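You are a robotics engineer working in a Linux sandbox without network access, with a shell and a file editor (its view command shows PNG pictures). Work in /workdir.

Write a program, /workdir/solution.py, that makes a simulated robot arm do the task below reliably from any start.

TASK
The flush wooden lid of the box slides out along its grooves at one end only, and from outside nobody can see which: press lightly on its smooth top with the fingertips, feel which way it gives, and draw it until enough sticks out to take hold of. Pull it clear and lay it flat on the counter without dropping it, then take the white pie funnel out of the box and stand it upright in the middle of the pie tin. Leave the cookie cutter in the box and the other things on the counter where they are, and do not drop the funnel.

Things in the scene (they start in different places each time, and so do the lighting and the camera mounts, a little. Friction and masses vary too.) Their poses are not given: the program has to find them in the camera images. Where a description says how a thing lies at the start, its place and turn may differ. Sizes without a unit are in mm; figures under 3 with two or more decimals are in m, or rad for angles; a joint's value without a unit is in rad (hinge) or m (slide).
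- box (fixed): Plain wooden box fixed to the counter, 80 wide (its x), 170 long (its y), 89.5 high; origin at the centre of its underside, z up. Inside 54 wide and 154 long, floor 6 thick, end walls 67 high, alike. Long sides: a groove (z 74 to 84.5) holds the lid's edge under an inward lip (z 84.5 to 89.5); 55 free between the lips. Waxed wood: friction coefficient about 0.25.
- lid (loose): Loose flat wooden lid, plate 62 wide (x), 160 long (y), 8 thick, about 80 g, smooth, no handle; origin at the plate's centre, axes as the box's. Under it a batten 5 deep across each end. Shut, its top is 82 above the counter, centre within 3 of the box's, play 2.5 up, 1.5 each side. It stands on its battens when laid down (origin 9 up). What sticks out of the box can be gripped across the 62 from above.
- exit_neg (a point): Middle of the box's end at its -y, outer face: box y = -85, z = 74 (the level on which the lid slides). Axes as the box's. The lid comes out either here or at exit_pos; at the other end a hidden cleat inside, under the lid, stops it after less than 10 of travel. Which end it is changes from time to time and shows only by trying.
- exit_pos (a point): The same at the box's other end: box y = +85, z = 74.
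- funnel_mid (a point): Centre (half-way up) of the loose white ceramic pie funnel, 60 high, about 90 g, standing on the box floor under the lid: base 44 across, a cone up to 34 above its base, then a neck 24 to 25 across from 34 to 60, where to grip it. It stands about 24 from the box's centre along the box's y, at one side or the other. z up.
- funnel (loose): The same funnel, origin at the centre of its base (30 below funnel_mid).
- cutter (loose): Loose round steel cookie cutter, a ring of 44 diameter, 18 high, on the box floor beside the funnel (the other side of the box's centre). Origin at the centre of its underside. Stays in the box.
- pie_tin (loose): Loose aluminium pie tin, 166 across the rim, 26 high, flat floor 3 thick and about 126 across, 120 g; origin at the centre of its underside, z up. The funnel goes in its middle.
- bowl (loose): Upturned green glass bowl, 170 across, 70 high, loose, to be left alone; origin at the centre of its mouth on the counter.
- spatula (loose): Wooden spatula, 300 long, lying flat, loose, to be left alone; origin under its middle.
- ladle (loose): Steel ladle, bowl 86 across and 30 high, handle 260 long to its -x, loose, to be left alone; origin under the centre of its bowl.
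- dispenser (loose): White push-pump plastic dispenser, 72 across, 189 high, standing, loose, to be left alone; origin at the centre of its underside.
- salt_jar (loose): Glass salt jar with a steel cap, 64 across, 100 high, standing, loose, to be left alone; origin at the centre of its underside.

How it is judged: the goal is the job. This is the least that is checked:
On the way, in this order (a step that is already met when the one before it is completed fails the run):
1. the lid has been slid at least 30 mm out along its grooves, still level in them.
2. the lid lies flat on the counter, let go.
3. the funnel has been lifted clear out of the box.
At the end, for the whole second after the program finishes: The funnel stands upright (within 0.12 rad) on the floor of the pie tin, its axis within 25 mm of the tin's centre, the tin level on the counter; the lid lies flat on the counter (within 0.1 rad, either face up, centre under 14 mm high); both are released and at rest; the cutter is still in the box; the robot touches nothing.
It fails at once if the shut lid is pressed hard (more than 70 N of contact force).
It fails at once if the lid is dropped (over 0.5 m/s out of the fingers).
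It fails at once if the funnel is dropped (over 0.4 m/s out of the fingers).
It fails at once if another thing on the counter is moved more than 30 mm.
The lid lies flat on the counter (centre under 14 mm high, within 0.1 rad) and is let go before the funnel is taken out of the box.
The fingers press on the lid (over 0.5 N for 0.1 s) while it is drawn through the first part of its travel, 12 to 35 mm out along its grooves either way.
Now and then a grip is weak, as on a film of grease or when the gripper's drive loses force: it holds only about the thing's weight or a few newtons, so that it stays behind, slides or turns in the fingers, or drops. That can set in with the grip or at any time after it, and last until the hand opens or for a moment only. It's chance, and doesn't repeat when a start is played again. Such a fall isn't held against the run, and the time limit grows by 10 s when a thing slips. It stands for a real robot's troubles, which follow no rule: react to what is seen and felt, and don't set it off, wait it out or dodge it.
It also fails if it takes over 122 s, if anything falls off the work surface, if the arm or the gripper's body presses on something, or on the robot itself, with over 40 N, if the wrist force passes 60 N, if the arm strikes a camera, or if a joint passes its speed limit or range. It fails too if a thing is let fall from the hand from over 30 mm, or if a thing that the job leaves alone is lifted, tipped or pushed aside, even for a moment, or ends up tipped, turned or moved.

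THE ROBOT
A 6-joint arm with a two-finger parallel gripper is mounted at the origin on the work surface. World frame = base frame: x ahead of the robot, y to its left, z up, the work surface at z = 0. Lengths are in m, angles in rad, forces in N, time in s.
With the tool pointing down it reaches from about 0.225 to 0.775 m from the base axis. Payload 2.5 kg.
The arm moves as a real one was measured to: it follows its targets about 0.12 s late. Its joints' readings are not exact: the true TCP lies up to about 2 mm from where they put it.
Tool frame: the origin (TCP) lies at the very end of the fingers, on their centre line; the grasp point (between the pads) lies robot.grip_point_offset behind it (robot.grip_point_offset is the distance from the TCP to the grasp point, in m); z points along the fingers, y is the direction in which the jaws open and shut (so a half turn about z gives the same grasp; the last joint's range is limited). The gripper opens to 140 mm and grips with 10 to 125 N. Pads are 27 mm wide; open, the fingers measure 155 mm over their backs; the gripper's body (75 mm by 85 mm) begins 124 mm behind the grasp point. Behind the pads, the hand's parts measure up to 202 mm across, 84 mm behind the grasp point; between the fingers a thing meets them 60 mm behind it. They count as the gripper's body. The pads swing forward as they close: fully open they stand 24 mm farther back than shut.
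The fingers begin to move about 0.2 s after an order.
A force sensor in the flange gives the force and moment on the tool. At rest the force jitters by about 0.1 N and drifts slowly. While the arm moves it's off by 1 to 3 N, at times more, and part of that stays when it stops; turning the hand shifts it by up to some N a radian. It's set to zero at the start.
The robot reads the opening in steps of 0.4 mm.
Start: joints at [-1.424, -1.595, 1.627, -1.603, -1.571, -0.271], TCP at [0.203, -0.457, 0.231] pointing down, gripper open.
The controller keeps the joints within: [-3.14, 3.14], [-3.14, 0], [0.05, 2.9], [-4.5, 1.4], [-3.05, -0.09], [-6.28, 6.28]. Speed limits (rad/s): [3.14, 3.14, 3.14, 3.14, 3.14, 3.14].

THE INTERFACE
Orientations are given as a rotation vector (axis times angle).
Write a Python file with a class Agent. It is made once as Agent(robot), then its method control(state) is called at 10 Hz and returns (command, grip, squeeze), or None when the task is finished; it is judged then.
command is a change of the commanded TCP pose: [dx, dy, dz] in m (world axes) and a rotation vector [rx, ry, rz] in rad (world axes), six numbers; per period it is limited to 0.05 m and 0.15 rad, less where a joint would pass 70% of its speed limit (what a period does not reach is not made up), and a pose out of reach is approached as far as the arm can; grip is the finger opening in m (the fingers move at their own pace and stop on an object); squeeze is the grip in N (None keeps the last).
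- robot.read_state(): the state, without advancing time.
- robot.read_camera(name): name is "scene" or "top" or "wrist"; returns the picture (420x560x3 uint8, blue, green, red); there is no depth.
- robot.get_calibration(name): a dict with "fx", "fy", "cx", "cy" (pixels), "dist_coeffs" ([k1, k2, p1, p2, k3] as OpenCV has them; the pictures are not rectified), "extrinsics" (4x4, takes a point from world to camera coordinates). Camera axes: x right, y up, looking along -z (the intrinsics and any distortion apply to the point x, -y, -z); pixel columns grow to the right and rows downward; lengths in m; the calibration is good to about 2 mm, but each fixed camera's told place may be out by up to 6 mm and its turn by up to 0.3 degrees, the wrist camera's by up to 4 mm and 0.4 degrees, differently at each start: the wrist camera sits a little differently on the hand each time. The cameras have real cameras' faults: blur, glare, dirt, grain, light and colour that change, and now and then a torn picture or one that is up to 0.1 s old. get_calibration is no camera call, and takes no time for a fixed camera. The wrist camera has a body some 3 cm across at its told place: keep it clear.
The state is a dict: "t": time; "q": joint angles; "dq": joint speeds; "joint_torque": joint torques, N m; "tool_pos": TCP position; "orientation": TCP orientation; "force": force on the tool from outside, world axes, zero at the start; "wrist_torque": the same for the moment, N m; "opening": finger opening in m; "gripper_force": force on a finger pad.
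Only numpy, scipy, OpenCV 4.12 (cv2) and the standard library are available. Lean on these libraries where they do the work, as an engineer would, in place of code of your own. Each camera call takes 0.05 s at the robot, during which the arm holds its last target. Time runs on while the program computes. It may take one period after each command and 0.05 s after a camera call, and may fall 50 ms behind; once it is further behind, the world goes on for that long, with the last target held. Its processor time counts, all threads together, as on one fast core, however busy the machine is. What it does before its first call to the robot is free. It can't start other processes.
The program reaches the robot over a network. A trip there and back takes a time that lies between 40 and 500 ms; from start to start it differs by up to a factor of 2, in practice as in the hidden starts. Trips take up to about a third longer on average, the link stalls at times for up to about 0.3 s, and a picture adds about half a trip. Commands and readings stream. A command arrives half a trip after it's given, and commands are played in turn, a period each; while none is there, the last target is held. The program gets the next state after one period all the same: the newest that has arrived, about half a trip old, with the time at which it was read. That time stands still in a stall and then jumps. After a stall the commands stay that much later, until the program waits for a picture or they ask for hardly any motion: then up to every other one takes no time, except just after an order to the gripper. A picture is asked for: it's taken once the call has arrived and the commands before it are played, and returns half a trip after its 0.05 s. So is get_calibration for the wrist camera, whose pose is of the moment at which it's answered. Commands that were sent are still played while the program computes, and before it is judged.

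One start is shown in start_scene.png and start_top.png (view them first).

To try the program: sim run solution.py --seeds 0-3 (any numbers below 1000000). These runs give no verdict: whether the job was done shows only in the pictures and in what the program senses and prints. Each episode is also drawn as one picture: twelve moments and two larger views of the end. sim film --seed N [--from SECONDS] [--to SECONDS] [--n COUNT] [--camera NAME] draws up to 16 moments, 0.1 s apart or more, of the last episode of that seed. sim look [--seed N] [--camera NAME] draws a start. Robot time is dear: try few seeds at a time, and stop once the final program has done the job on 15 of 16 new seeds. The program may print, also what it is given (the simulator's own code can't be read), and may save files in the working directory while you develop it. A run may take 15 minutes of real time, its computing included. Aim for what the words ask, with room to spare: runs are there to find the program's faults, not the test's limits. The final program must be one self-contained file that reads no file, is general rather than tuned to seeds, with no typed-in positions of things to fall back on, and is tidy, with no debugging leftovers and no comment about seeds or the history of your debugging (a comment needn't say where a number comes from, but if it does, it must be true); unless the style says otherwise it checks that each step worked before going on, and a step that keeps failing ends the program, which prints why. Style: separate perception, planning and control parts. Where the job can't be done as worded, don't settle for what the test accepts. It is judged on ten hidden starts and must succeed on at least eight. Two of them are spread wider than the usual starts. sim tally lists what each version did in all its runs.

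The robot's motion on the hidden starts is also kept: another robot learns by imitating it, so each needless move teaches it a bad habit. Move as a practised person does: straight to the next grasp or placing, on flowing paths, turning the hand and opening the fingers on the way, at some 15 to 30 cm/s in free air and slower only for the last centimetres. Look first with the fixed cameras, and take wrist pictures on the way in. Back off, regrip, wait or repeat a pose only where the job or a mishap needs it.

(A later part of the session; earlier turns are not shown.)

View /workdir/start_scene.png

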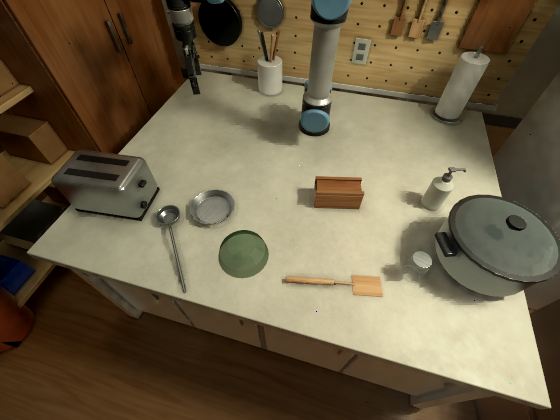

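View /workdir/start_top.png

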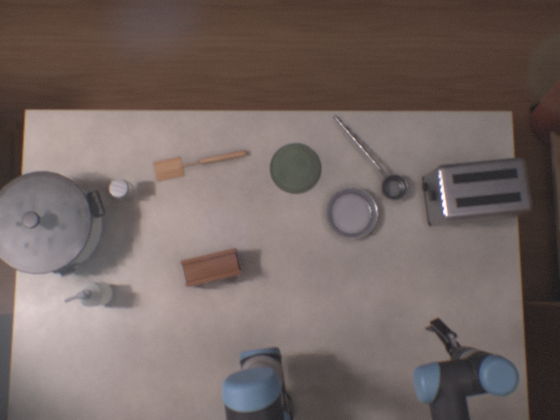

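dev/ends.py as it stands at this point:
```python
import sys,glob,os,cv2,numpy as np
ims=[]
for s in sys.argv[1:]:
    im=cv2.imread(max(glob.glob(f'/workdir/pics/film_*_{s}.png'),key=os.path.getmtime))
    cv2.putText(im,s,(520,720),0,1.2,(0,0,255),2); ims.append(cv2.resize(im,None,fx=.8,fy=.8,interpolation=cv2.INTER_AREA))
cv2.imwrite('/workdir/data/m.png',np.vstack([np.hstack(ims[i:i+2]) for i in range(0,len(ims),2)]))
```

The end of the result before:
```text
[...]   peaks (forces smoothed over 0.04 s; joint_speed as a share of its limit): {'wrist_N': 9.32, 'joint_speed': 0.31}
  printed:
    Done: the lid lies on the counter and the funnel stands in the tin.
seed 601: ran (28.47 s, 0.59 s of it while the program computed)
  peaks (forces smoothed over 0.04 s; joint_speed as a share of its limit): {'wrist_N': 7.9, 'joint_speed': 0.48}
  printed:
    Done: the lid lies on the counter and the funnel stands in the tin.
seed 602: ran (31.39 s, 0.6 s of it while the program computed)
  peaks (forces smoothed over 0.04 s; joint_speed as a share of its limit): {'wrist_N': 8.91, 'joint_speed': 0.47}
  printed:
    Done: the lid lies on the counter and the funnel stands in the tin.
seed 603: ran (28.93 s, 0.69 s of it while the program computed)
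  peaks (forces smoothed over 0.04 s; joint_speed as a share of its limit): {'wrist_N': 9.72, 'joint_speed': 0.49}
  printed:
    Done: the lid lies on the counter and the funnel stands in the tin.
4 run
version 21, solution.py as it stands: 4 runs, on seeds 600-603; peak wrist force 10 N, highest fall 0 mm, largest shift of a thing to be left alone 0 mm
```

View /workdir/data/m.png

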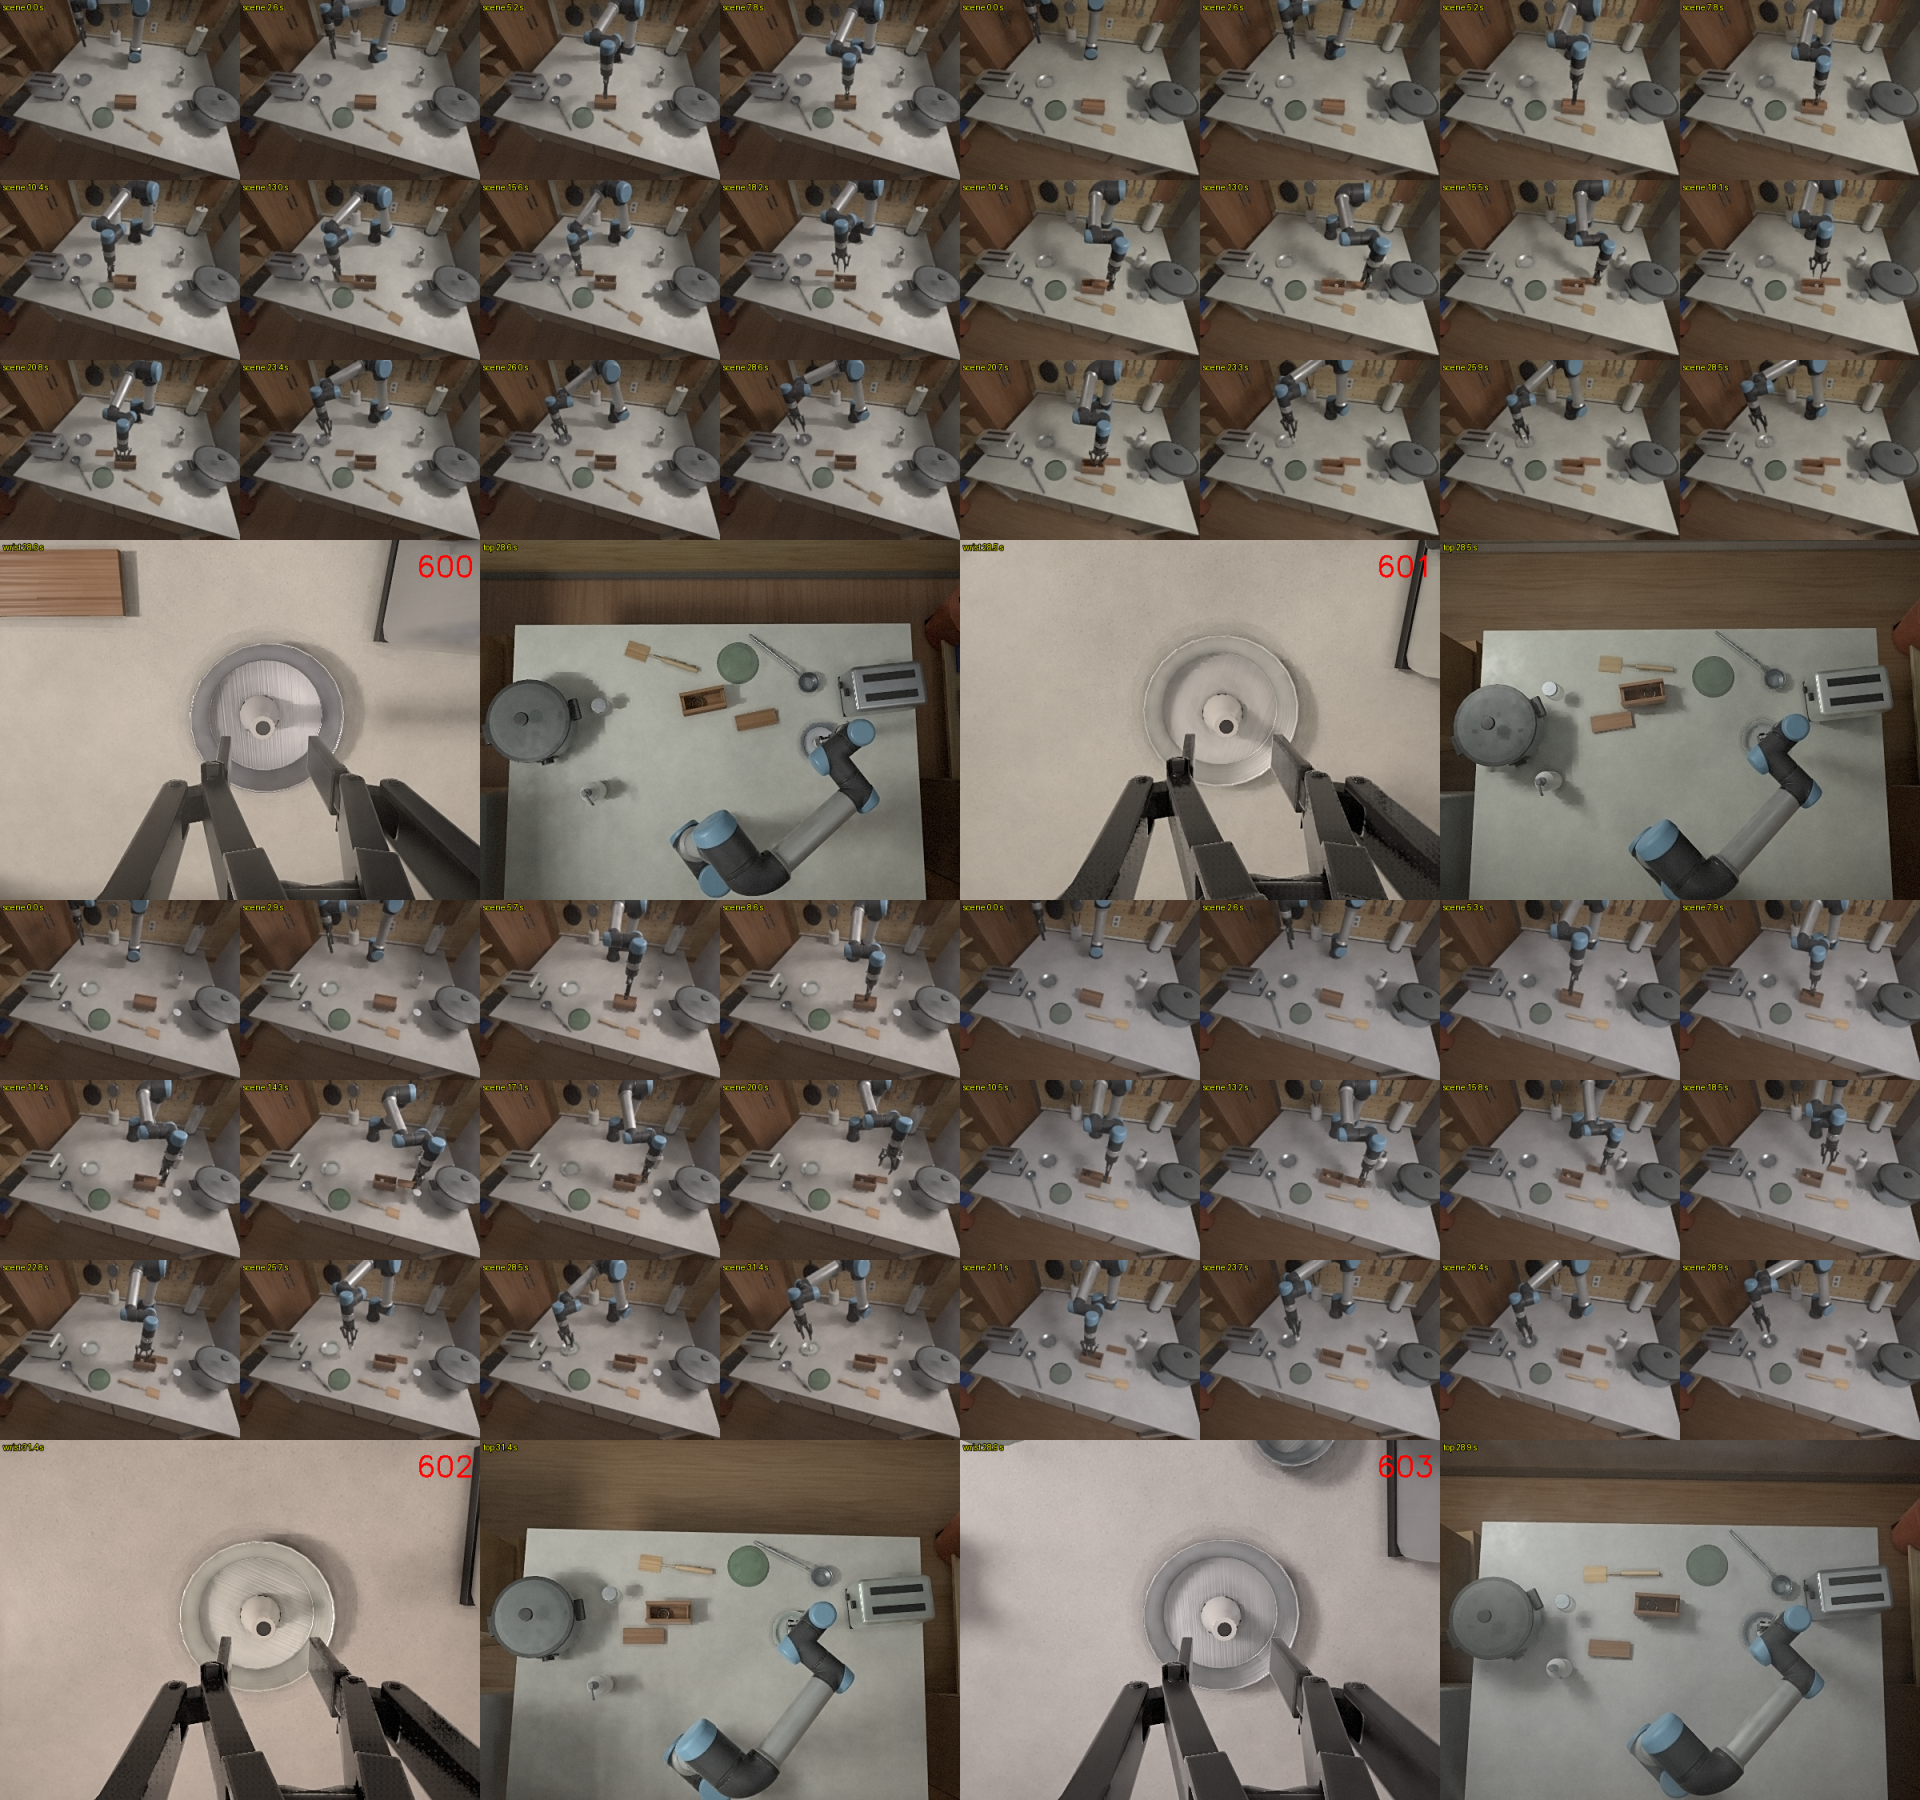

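```bash
cd /workdir && sim run solution.py --seeds 604-607 | grep -v drawn; sim tally | tail -1; python3 dev/ends.py 604 605 606 607
```

View /workdir/data/m.png

```text
seed 604: ran (29.31 s, 0.54 s of it while the program computed)
  peaks (forces smoothed over 0.04 s; joint_speed as a share of its limit): {'wrist_N': 13.68, 'joint_speed': 0.35}
  printed:
    Done: the lid lies on the counter and the funnel stands in the tin.
seed 605: ran (29.46 s, 0.6 s of it while the program computed)
  peaks (forces smoothed over 0.04 s; joint_speed as a share of its limit): {'wrist_N': 9.57, 'joint_speed': 0.5}
  printed:
    Done: the lid lies on the counter and the funnel stands in the tin.
seed 606: ran (30.2 s, 0.65 s of it while the program computed)
  peaks (forces smoothed over 0.04 s; joint_speed as a share of its limit): {'wrist_N': 7.03, 'joint_speed': 0.34}
  printed:
    Done: the lid lies on the counter and the funnel stands in the tin.
seed 607: ran (25.88 s, 0.34 s of it while the program computed)
  peaks (forces smoothed over 0.04 s; joint_speed as a share of its limit): {'wrist_N': 11.54, 'joint_speed': 0.52}
  printed:
    Done: the lid lies on the counter and the funnel stands in the tin.
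4 run
version 21, solution.py as it stands: 8 runs, on seeds 600-607; peak wrist force 14 N, highest fall 0 mm, largest shift of a thing to be left alone 0 mm
```

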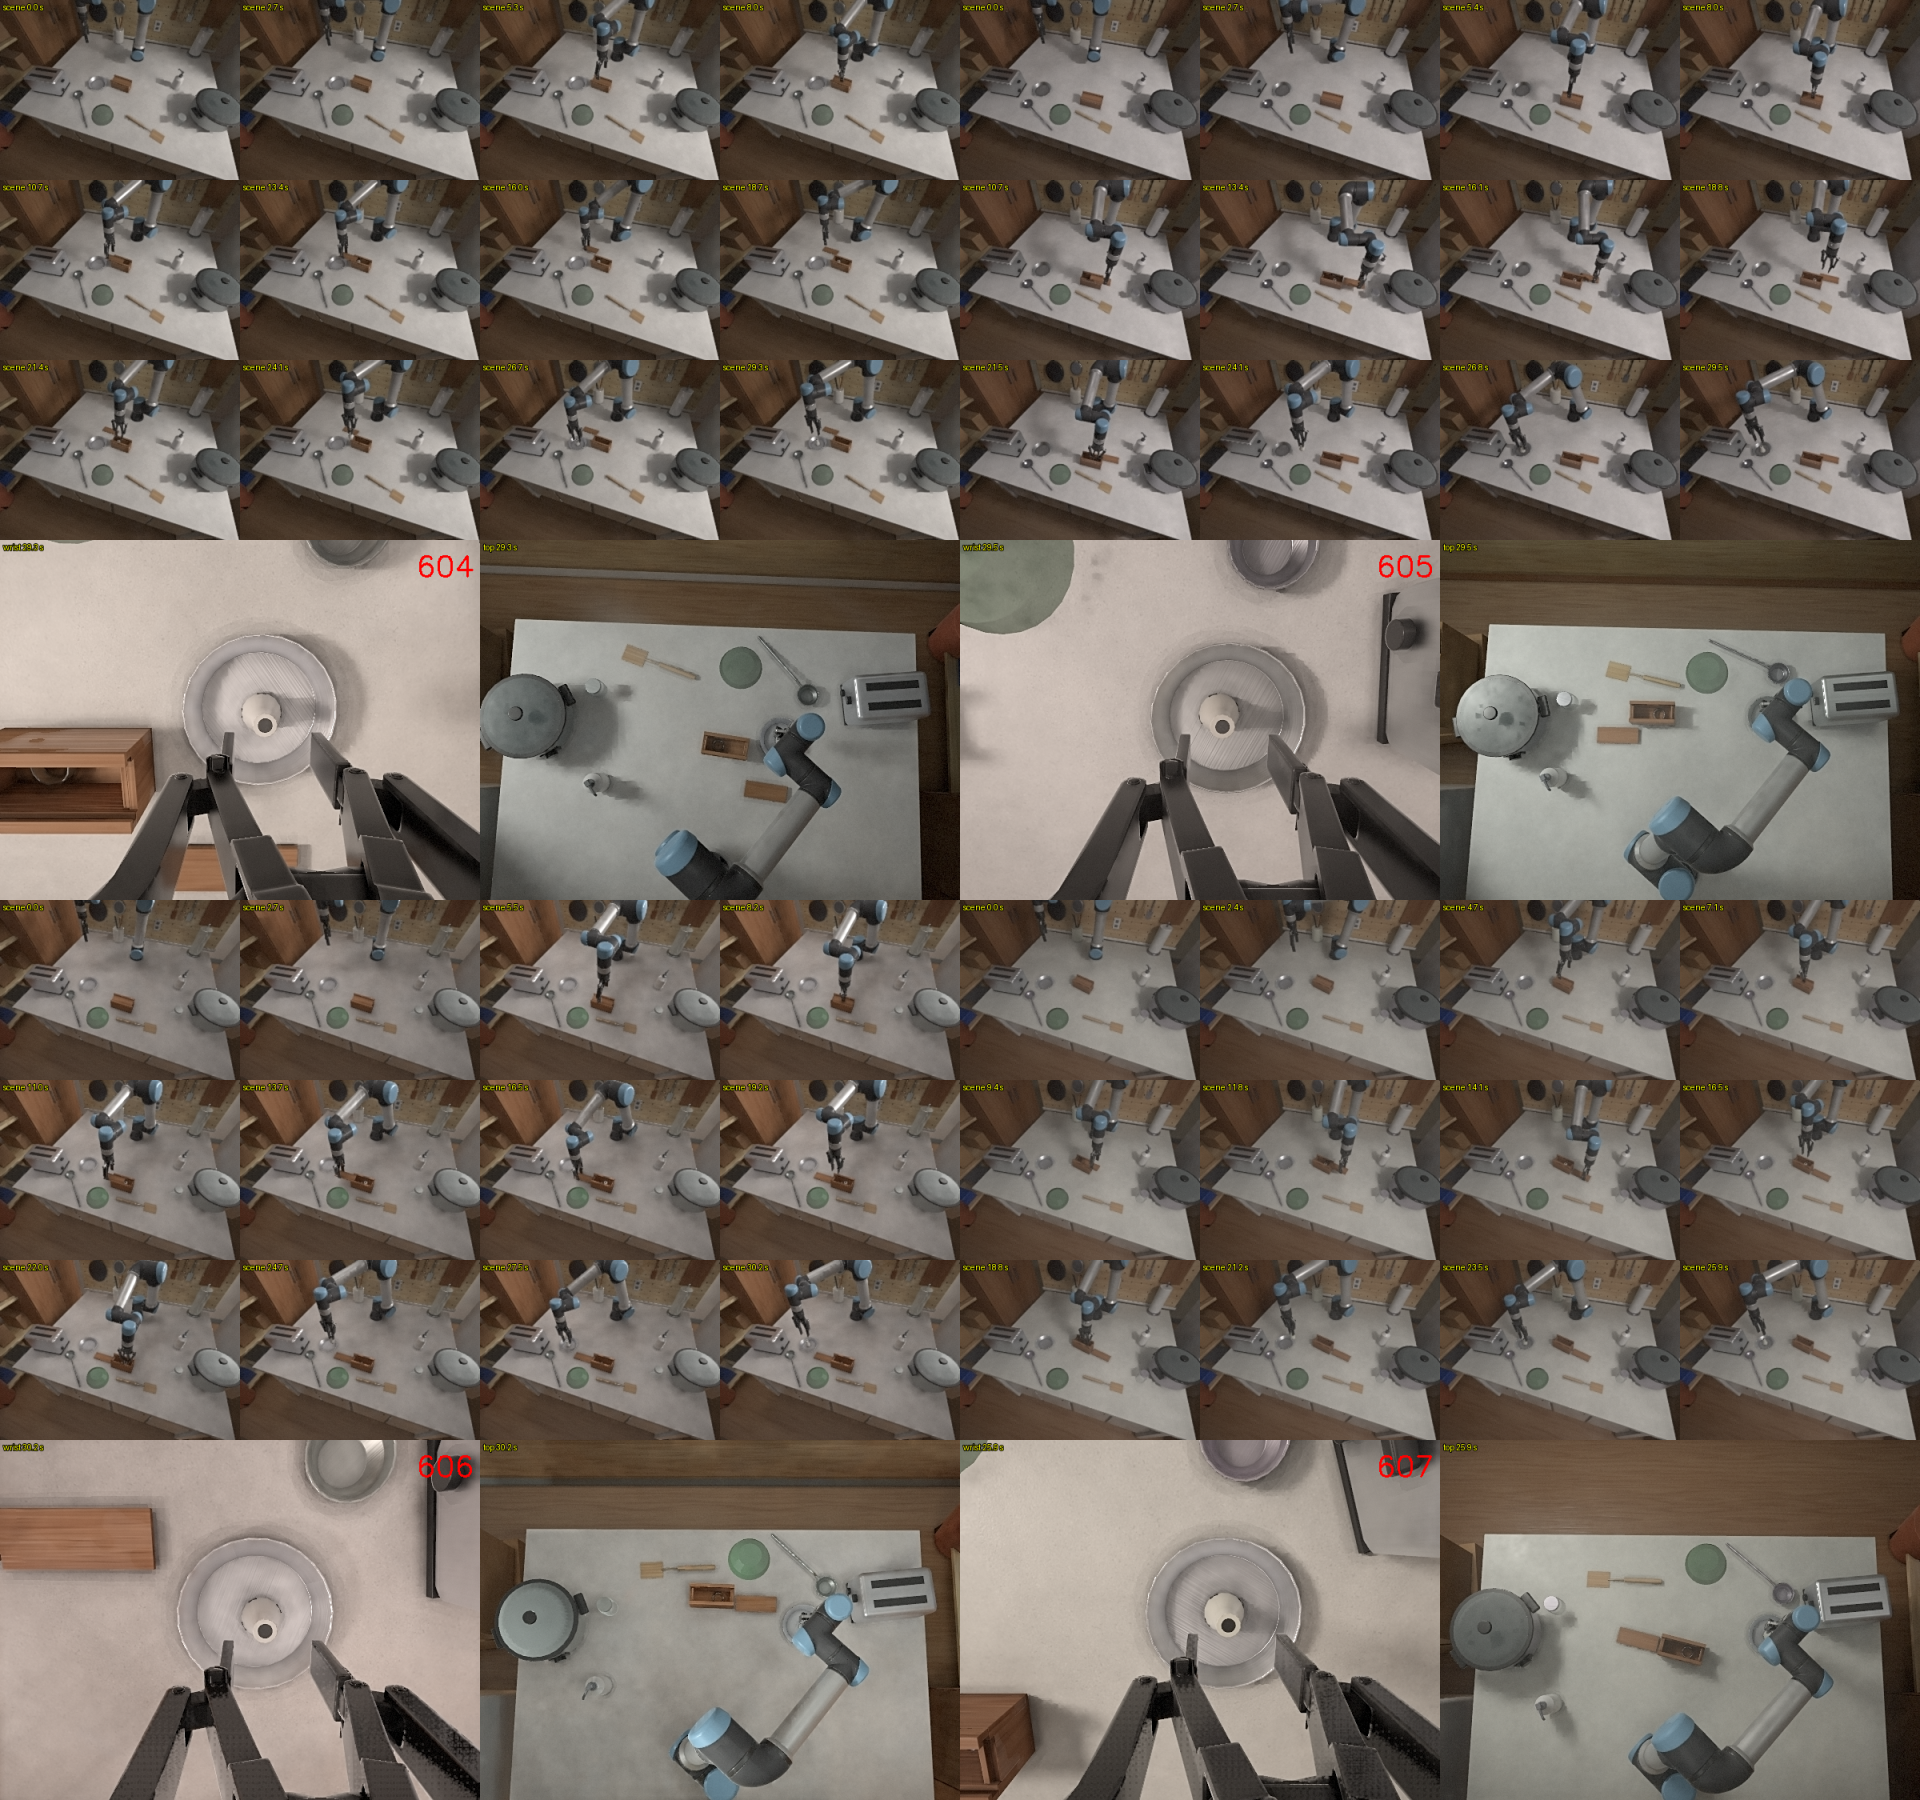

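```bash
cd /workdir && sim run solution.py --seeds 608-611 | grep -v drawn; sim tally | tail -1; python3 dev/ends.py 608 609 610 611
```

View /workdir/data/m.png

```text
seed 608: ran (30.14 s, 0.5 s of it while the program computed)
  peaks (forces smoothed over 0.04 s; joint_speed as a share of its limit): {'wrist_N': 8.35, 'joint_speed': 0.33}
  printed:
    Done: the lid lies on the counter and the funnel stands in the tin.
seed 609: ran (26.99 s, 0.49 s of it while the program computed)
  peaks (forces smoothed over 0.04 s; joint_speed as a share of its limit): {'wrist_N': 9.44, 'joint_speed': 0.5}
  printed:
    Done: the lid lies on the counter and the funnel stands in the tin.
seed 610: ran (29.41 s, 0.53 s of it while the program computed)
  peaks (forces smoothed over 0.04 s; joint_speed as a share of its limit): {'wrist_N': 12.09, 'joint_speed': 0.35}
  printed:
    The funnel slipped; looking for it.
    Done: the lid lies on the counter and the funnel stands in the tin.
seed 611: ran (34.93 s, 0.65 s of it while the program computed)
  peaks (forces smoothed over 0.04 s; joint_speed as a share of its limit): {'wrist_N': 10.87, 'joint_speed': 0.5}
  printed:
    The funnel slipped; looking for it.
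    The funnel slipped; looking for it.
    Done: the lid lies on the counter and the funnel stands in the tin.
4 run
version 21, solution.py as it stands: 12 runs, on seeds 600-611; peak wrist force 14 N, highest fall 0 mm, largest shift of a thing to be left alone 0 mm
```

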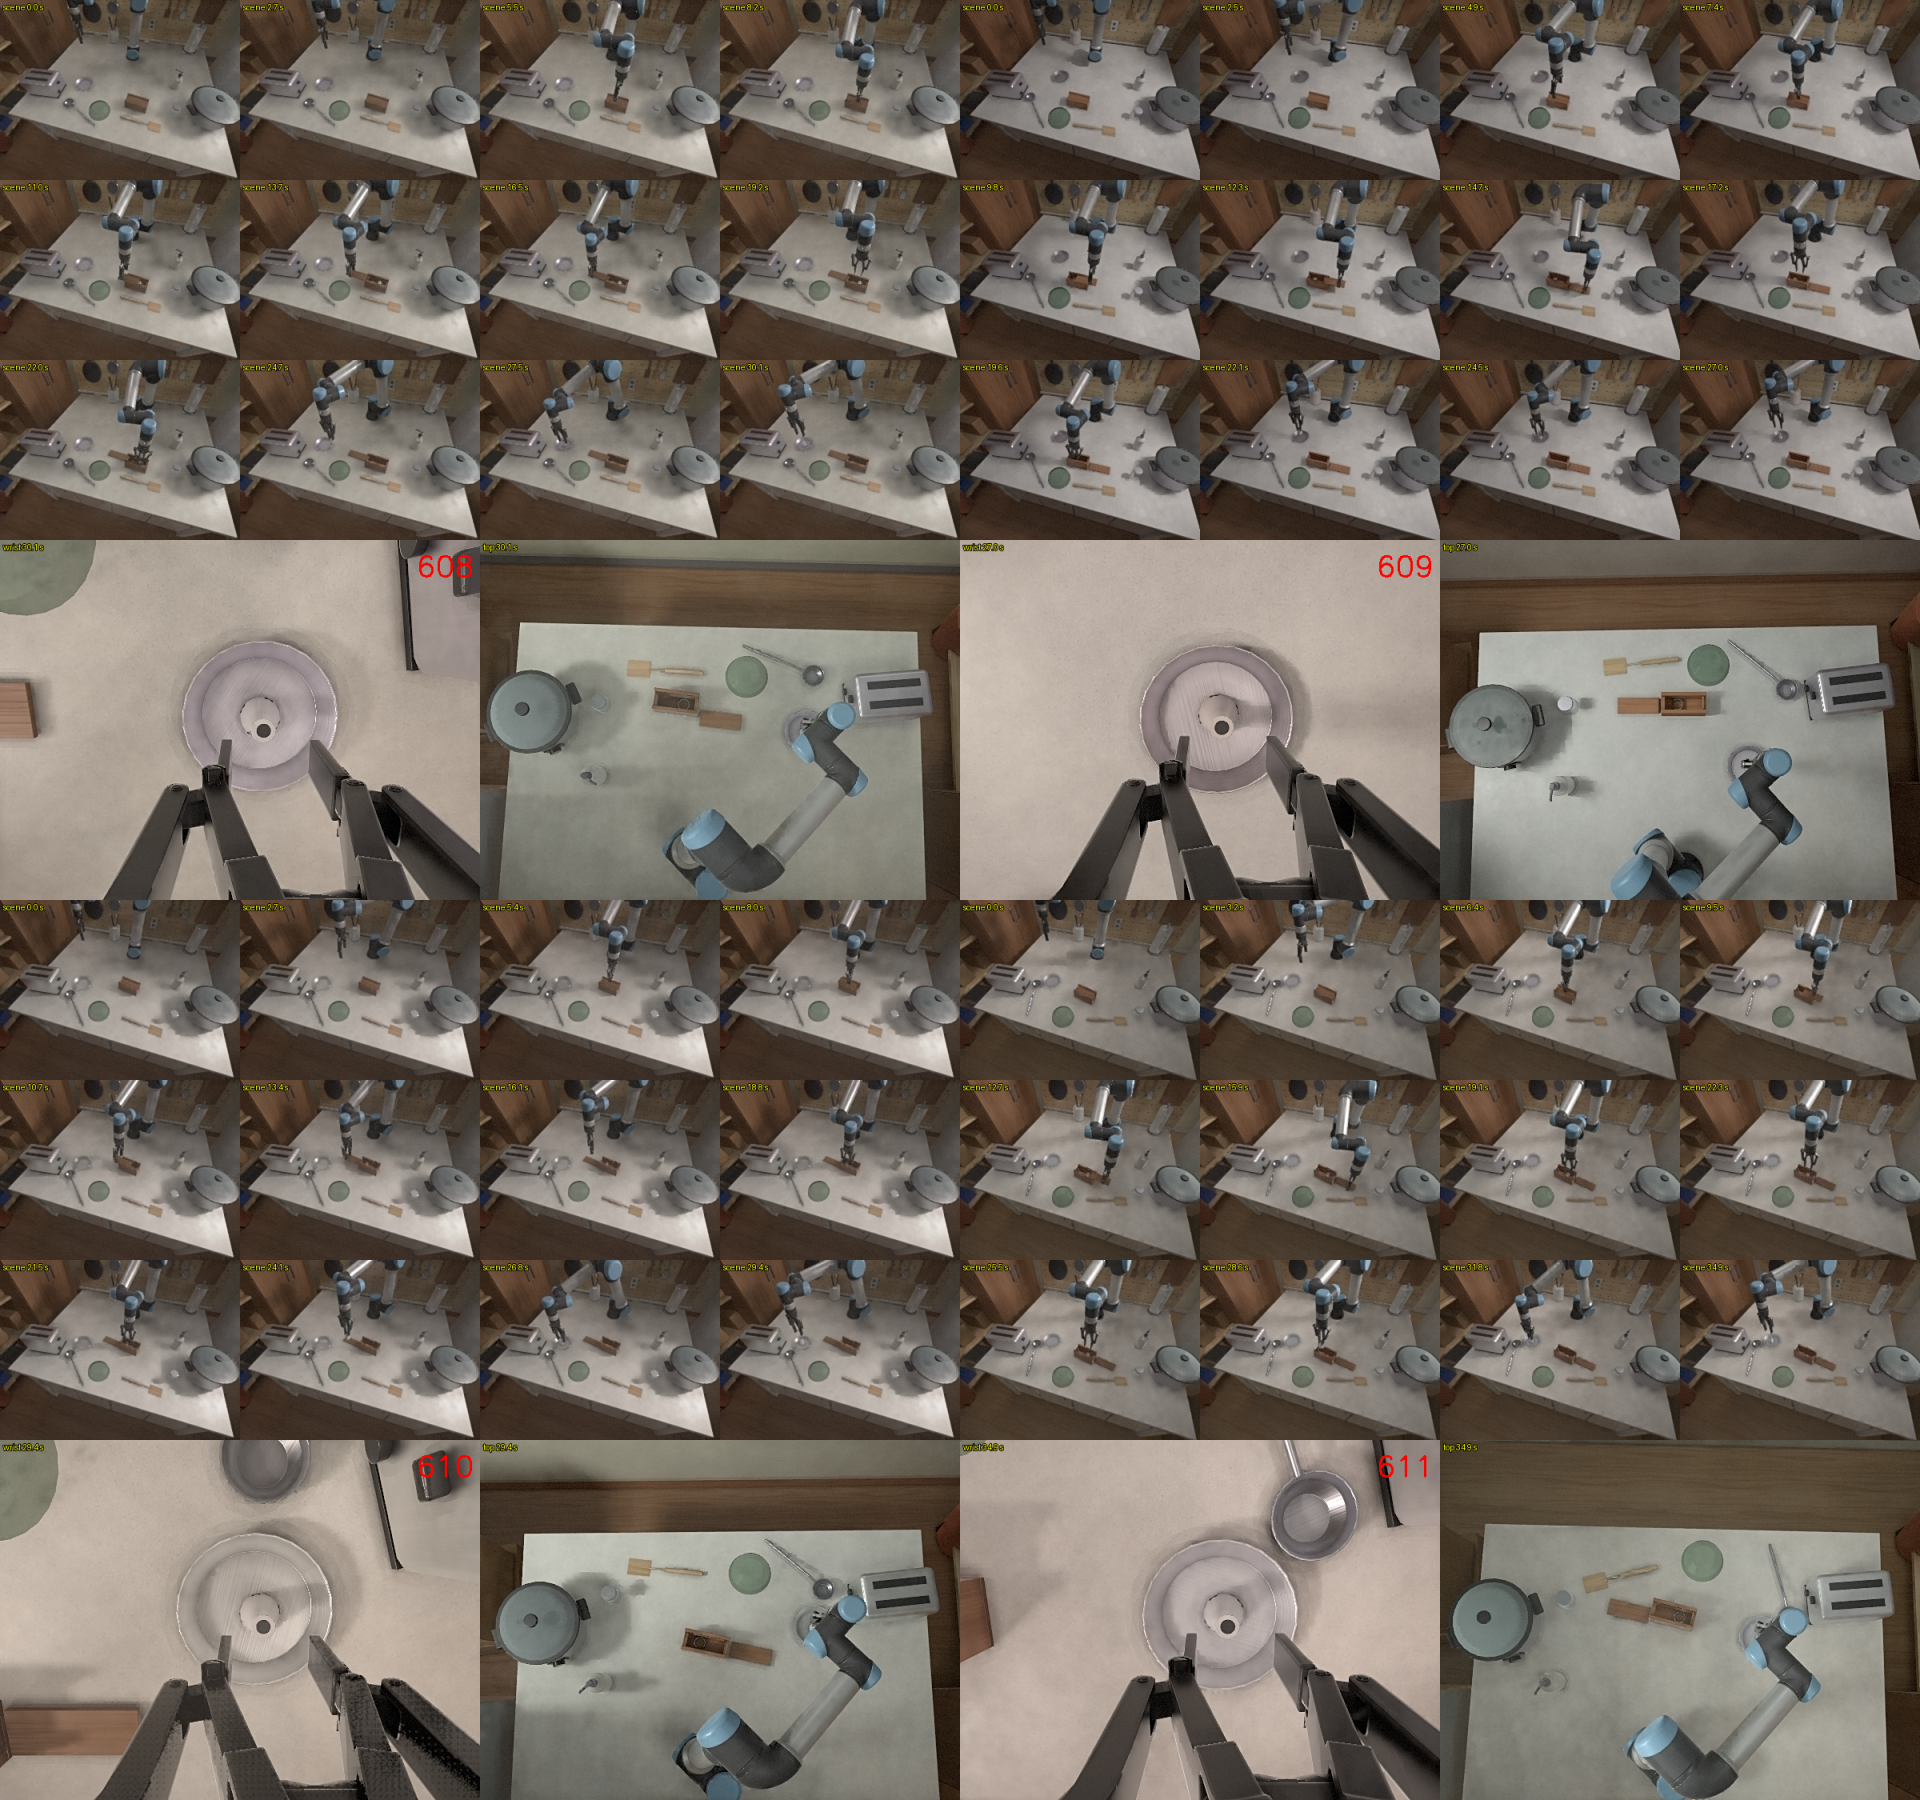

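```bash
cd /workdir && sim film --seed 611 --from 20.3 --to 28.4 --n 16 --camera wrist; cp $(ls -t pics/part*611.png | head -1) data/m1.png
```

View /workdir/data/m1.png

```text
picture: /workdir/pics/part_9_611.png
```

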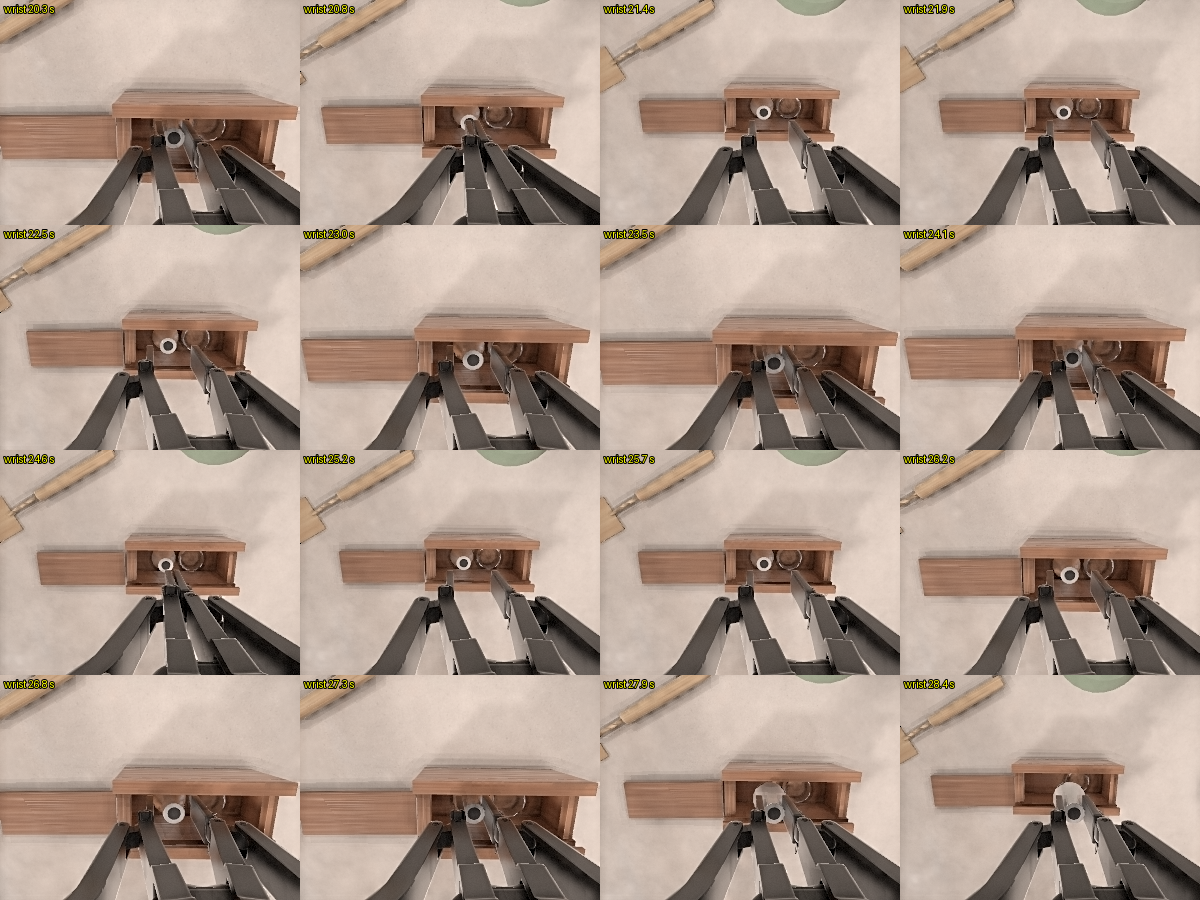

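```bash
cd /workdir && sim run solution.py --seeds 612-615 | grep -v drawn; sim tally | tail -1; python3 dev/ends.py 612 613 614 615
```

View /workdir/data/m.png

```text
seed 612: ran (26.26 s, 0.68 s of it while the program computed)
  peaks (forces smoothed over 0.04 s; joint_speed as a share of its limit): {'wrist_N': 11.38, 'joint_speed': 0.5}
  printed:
    Done: the lid lies on the counter and the funnel stands in the tin.
seed 613: ran (27.76 s, 0.58 s of it while the program computed)
  peaks (forces smoothed over 0.04 s; joint_speed as a share of its limit): {'wrist_N': 12.32, 'joint_speed': 0.54}
  printed:
    Done: the lid lies on the counter and the funnel stands in the tin.
seed 614: ran (28.34 s, 0.69 s of it while the program computed)
  peaks (forces smoothed over 0.04 s; joint_speed as a share of its limit): {'wrist_N': 12.42, 'joint_speed': 0.52}
  printed:
    Done: the lid lies on the counter and the funnel stands in the tin.
seed 615: ran (27.86 s, 0.57 s of it while the program computed)
  peaks (forces smoothed over 0.04 s; joint_speed as a share of its limit): {'wrist_N': 10.64, 'joint_speed': 0.47}
  printed:
    Done: the lid lies on the counter and the funnel stands in the tin.
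4 run
version 21, solution.py as it stands: 16 runs, on seeds 600-615; peak wrist force 14 N, highest fall 0 mm, largest shift of a thing to be left alone 0 mm
```

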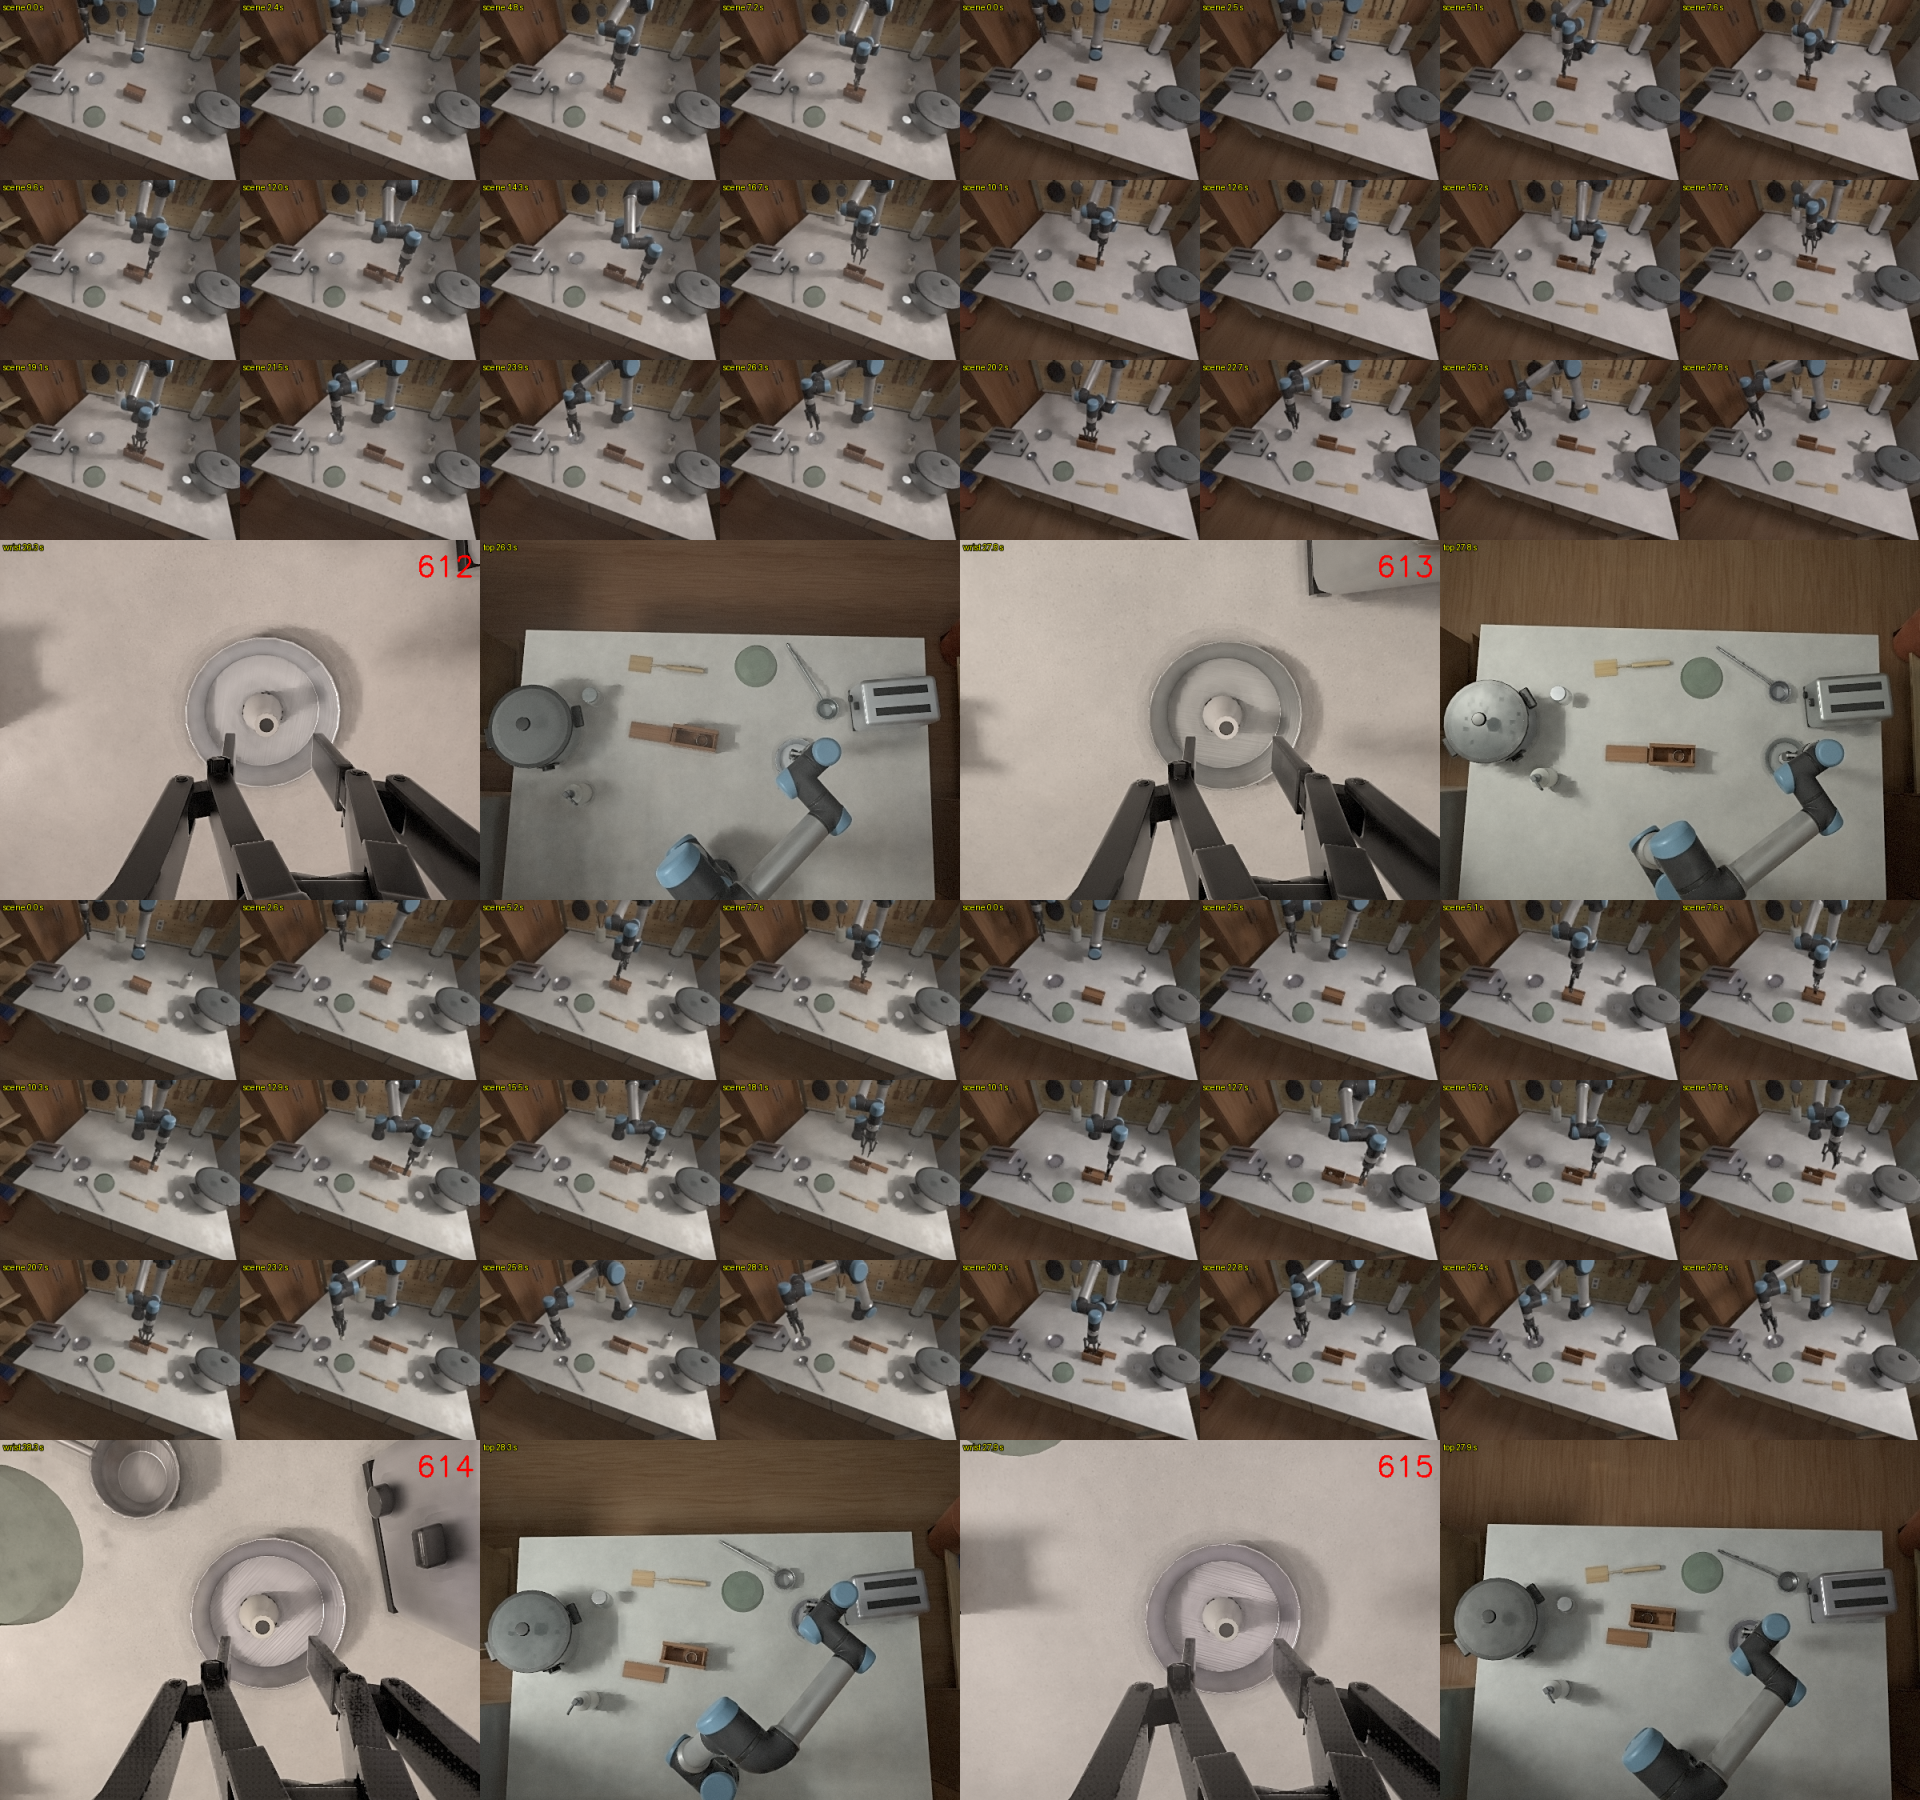

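```bash
cd /workdir && grep -niE "seed|DBG|open\(|pickle|TODO|imwrite|imread" solution.py; awk 'length>120{print FNR}' solution.py; python3 - <<'E'
import re
s=open('solution.py').read()
names=set(re.findall(r'def (\w+)',s))|set(re.findall(r'\b[A-Z][A-Z_]{2,}\b',s))
print([n for n in names if len(re.findall(r'\b'+n+r'\b',s))<2])
E
wc -l solution.py; sim tally
```

```text
951:        direction, protrusion = yield from self.slide_lid_open()
980:    def slide_lid_open(self):
['MORPH_ELLIPSE', 'INTER_LINEAR', 'MORPH_BLACKHAT']
1305 solution.py
versions 1-9: 24 runs
version 10, dev/run.py: 8 runs, on seeds 200-207; peak wrist force 16 N, highest fall 0 mm, largest shift of a thing to be left alone 0 mm
version 11, dev/run.py: 2 runs, on seeds 11,29; peak wrist force 17 N, highest fall 0 mm, largest shift of a thing to be left alone 0 mm
version 12, solution.py: 4 runs, on seeds 300-303; peak wrist force 15 N, highest fall 0 mm, largest shift of a thing to be left alone 0 mm
version 13, dev/run.py: 1 runs, on seeds 300; peak wrist force 13 N, highest fall 0 mm, largest shift of a thing to be left alone 0 mm
version 14, solution.py: 4 runs, on seeds 310-313; peak wrist force 17 N, highest fall 0 mm, largest shift of a thing to be left alone 0 mm
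version 15, dev/snap.py: 7 runs, on seeds 26,75-76,88,100,106,313; peak wrist force 0 N, highest fall 0 mm, largest shift of a thing to be left alone 0 mm
version 16, dev/run.py: 2 runs, on seeds 29,313; peak wrist force 14 N, highest fall 0 mm, largest shift of a thing to be left alone 0 mm
version 17, solution.py: 8 runs, on seeds 400-407; peak wrist force 13 N, highest fall 0 mm, largest shift of a thing to be left alone 19 mm
version 18, dev/run.py: 4 runs, on seeds 57,97,405,510; peak wrist force 11 N, highest fall 0 mm, largest shift of a thing to be left alone 0 mm
version 19, solution.py: 12 runs, on seeds 500-511; peak wrist force 44 N, highest fall 0 mm, largest shift of a thing to be left alone 0 mm
version 20, dev/run.py: 2 runs, on seeds 510-511; peak wrist force 41 N, highest fall 0 mm, largest shift of a thing to be left alone 0 mm
version 21, solution.py as it stands: 16 runs, on seeds 600-615; peak wrist force 14 N, highest fall 0 mm, largest shift of a thing to be left alone 0 mm
```

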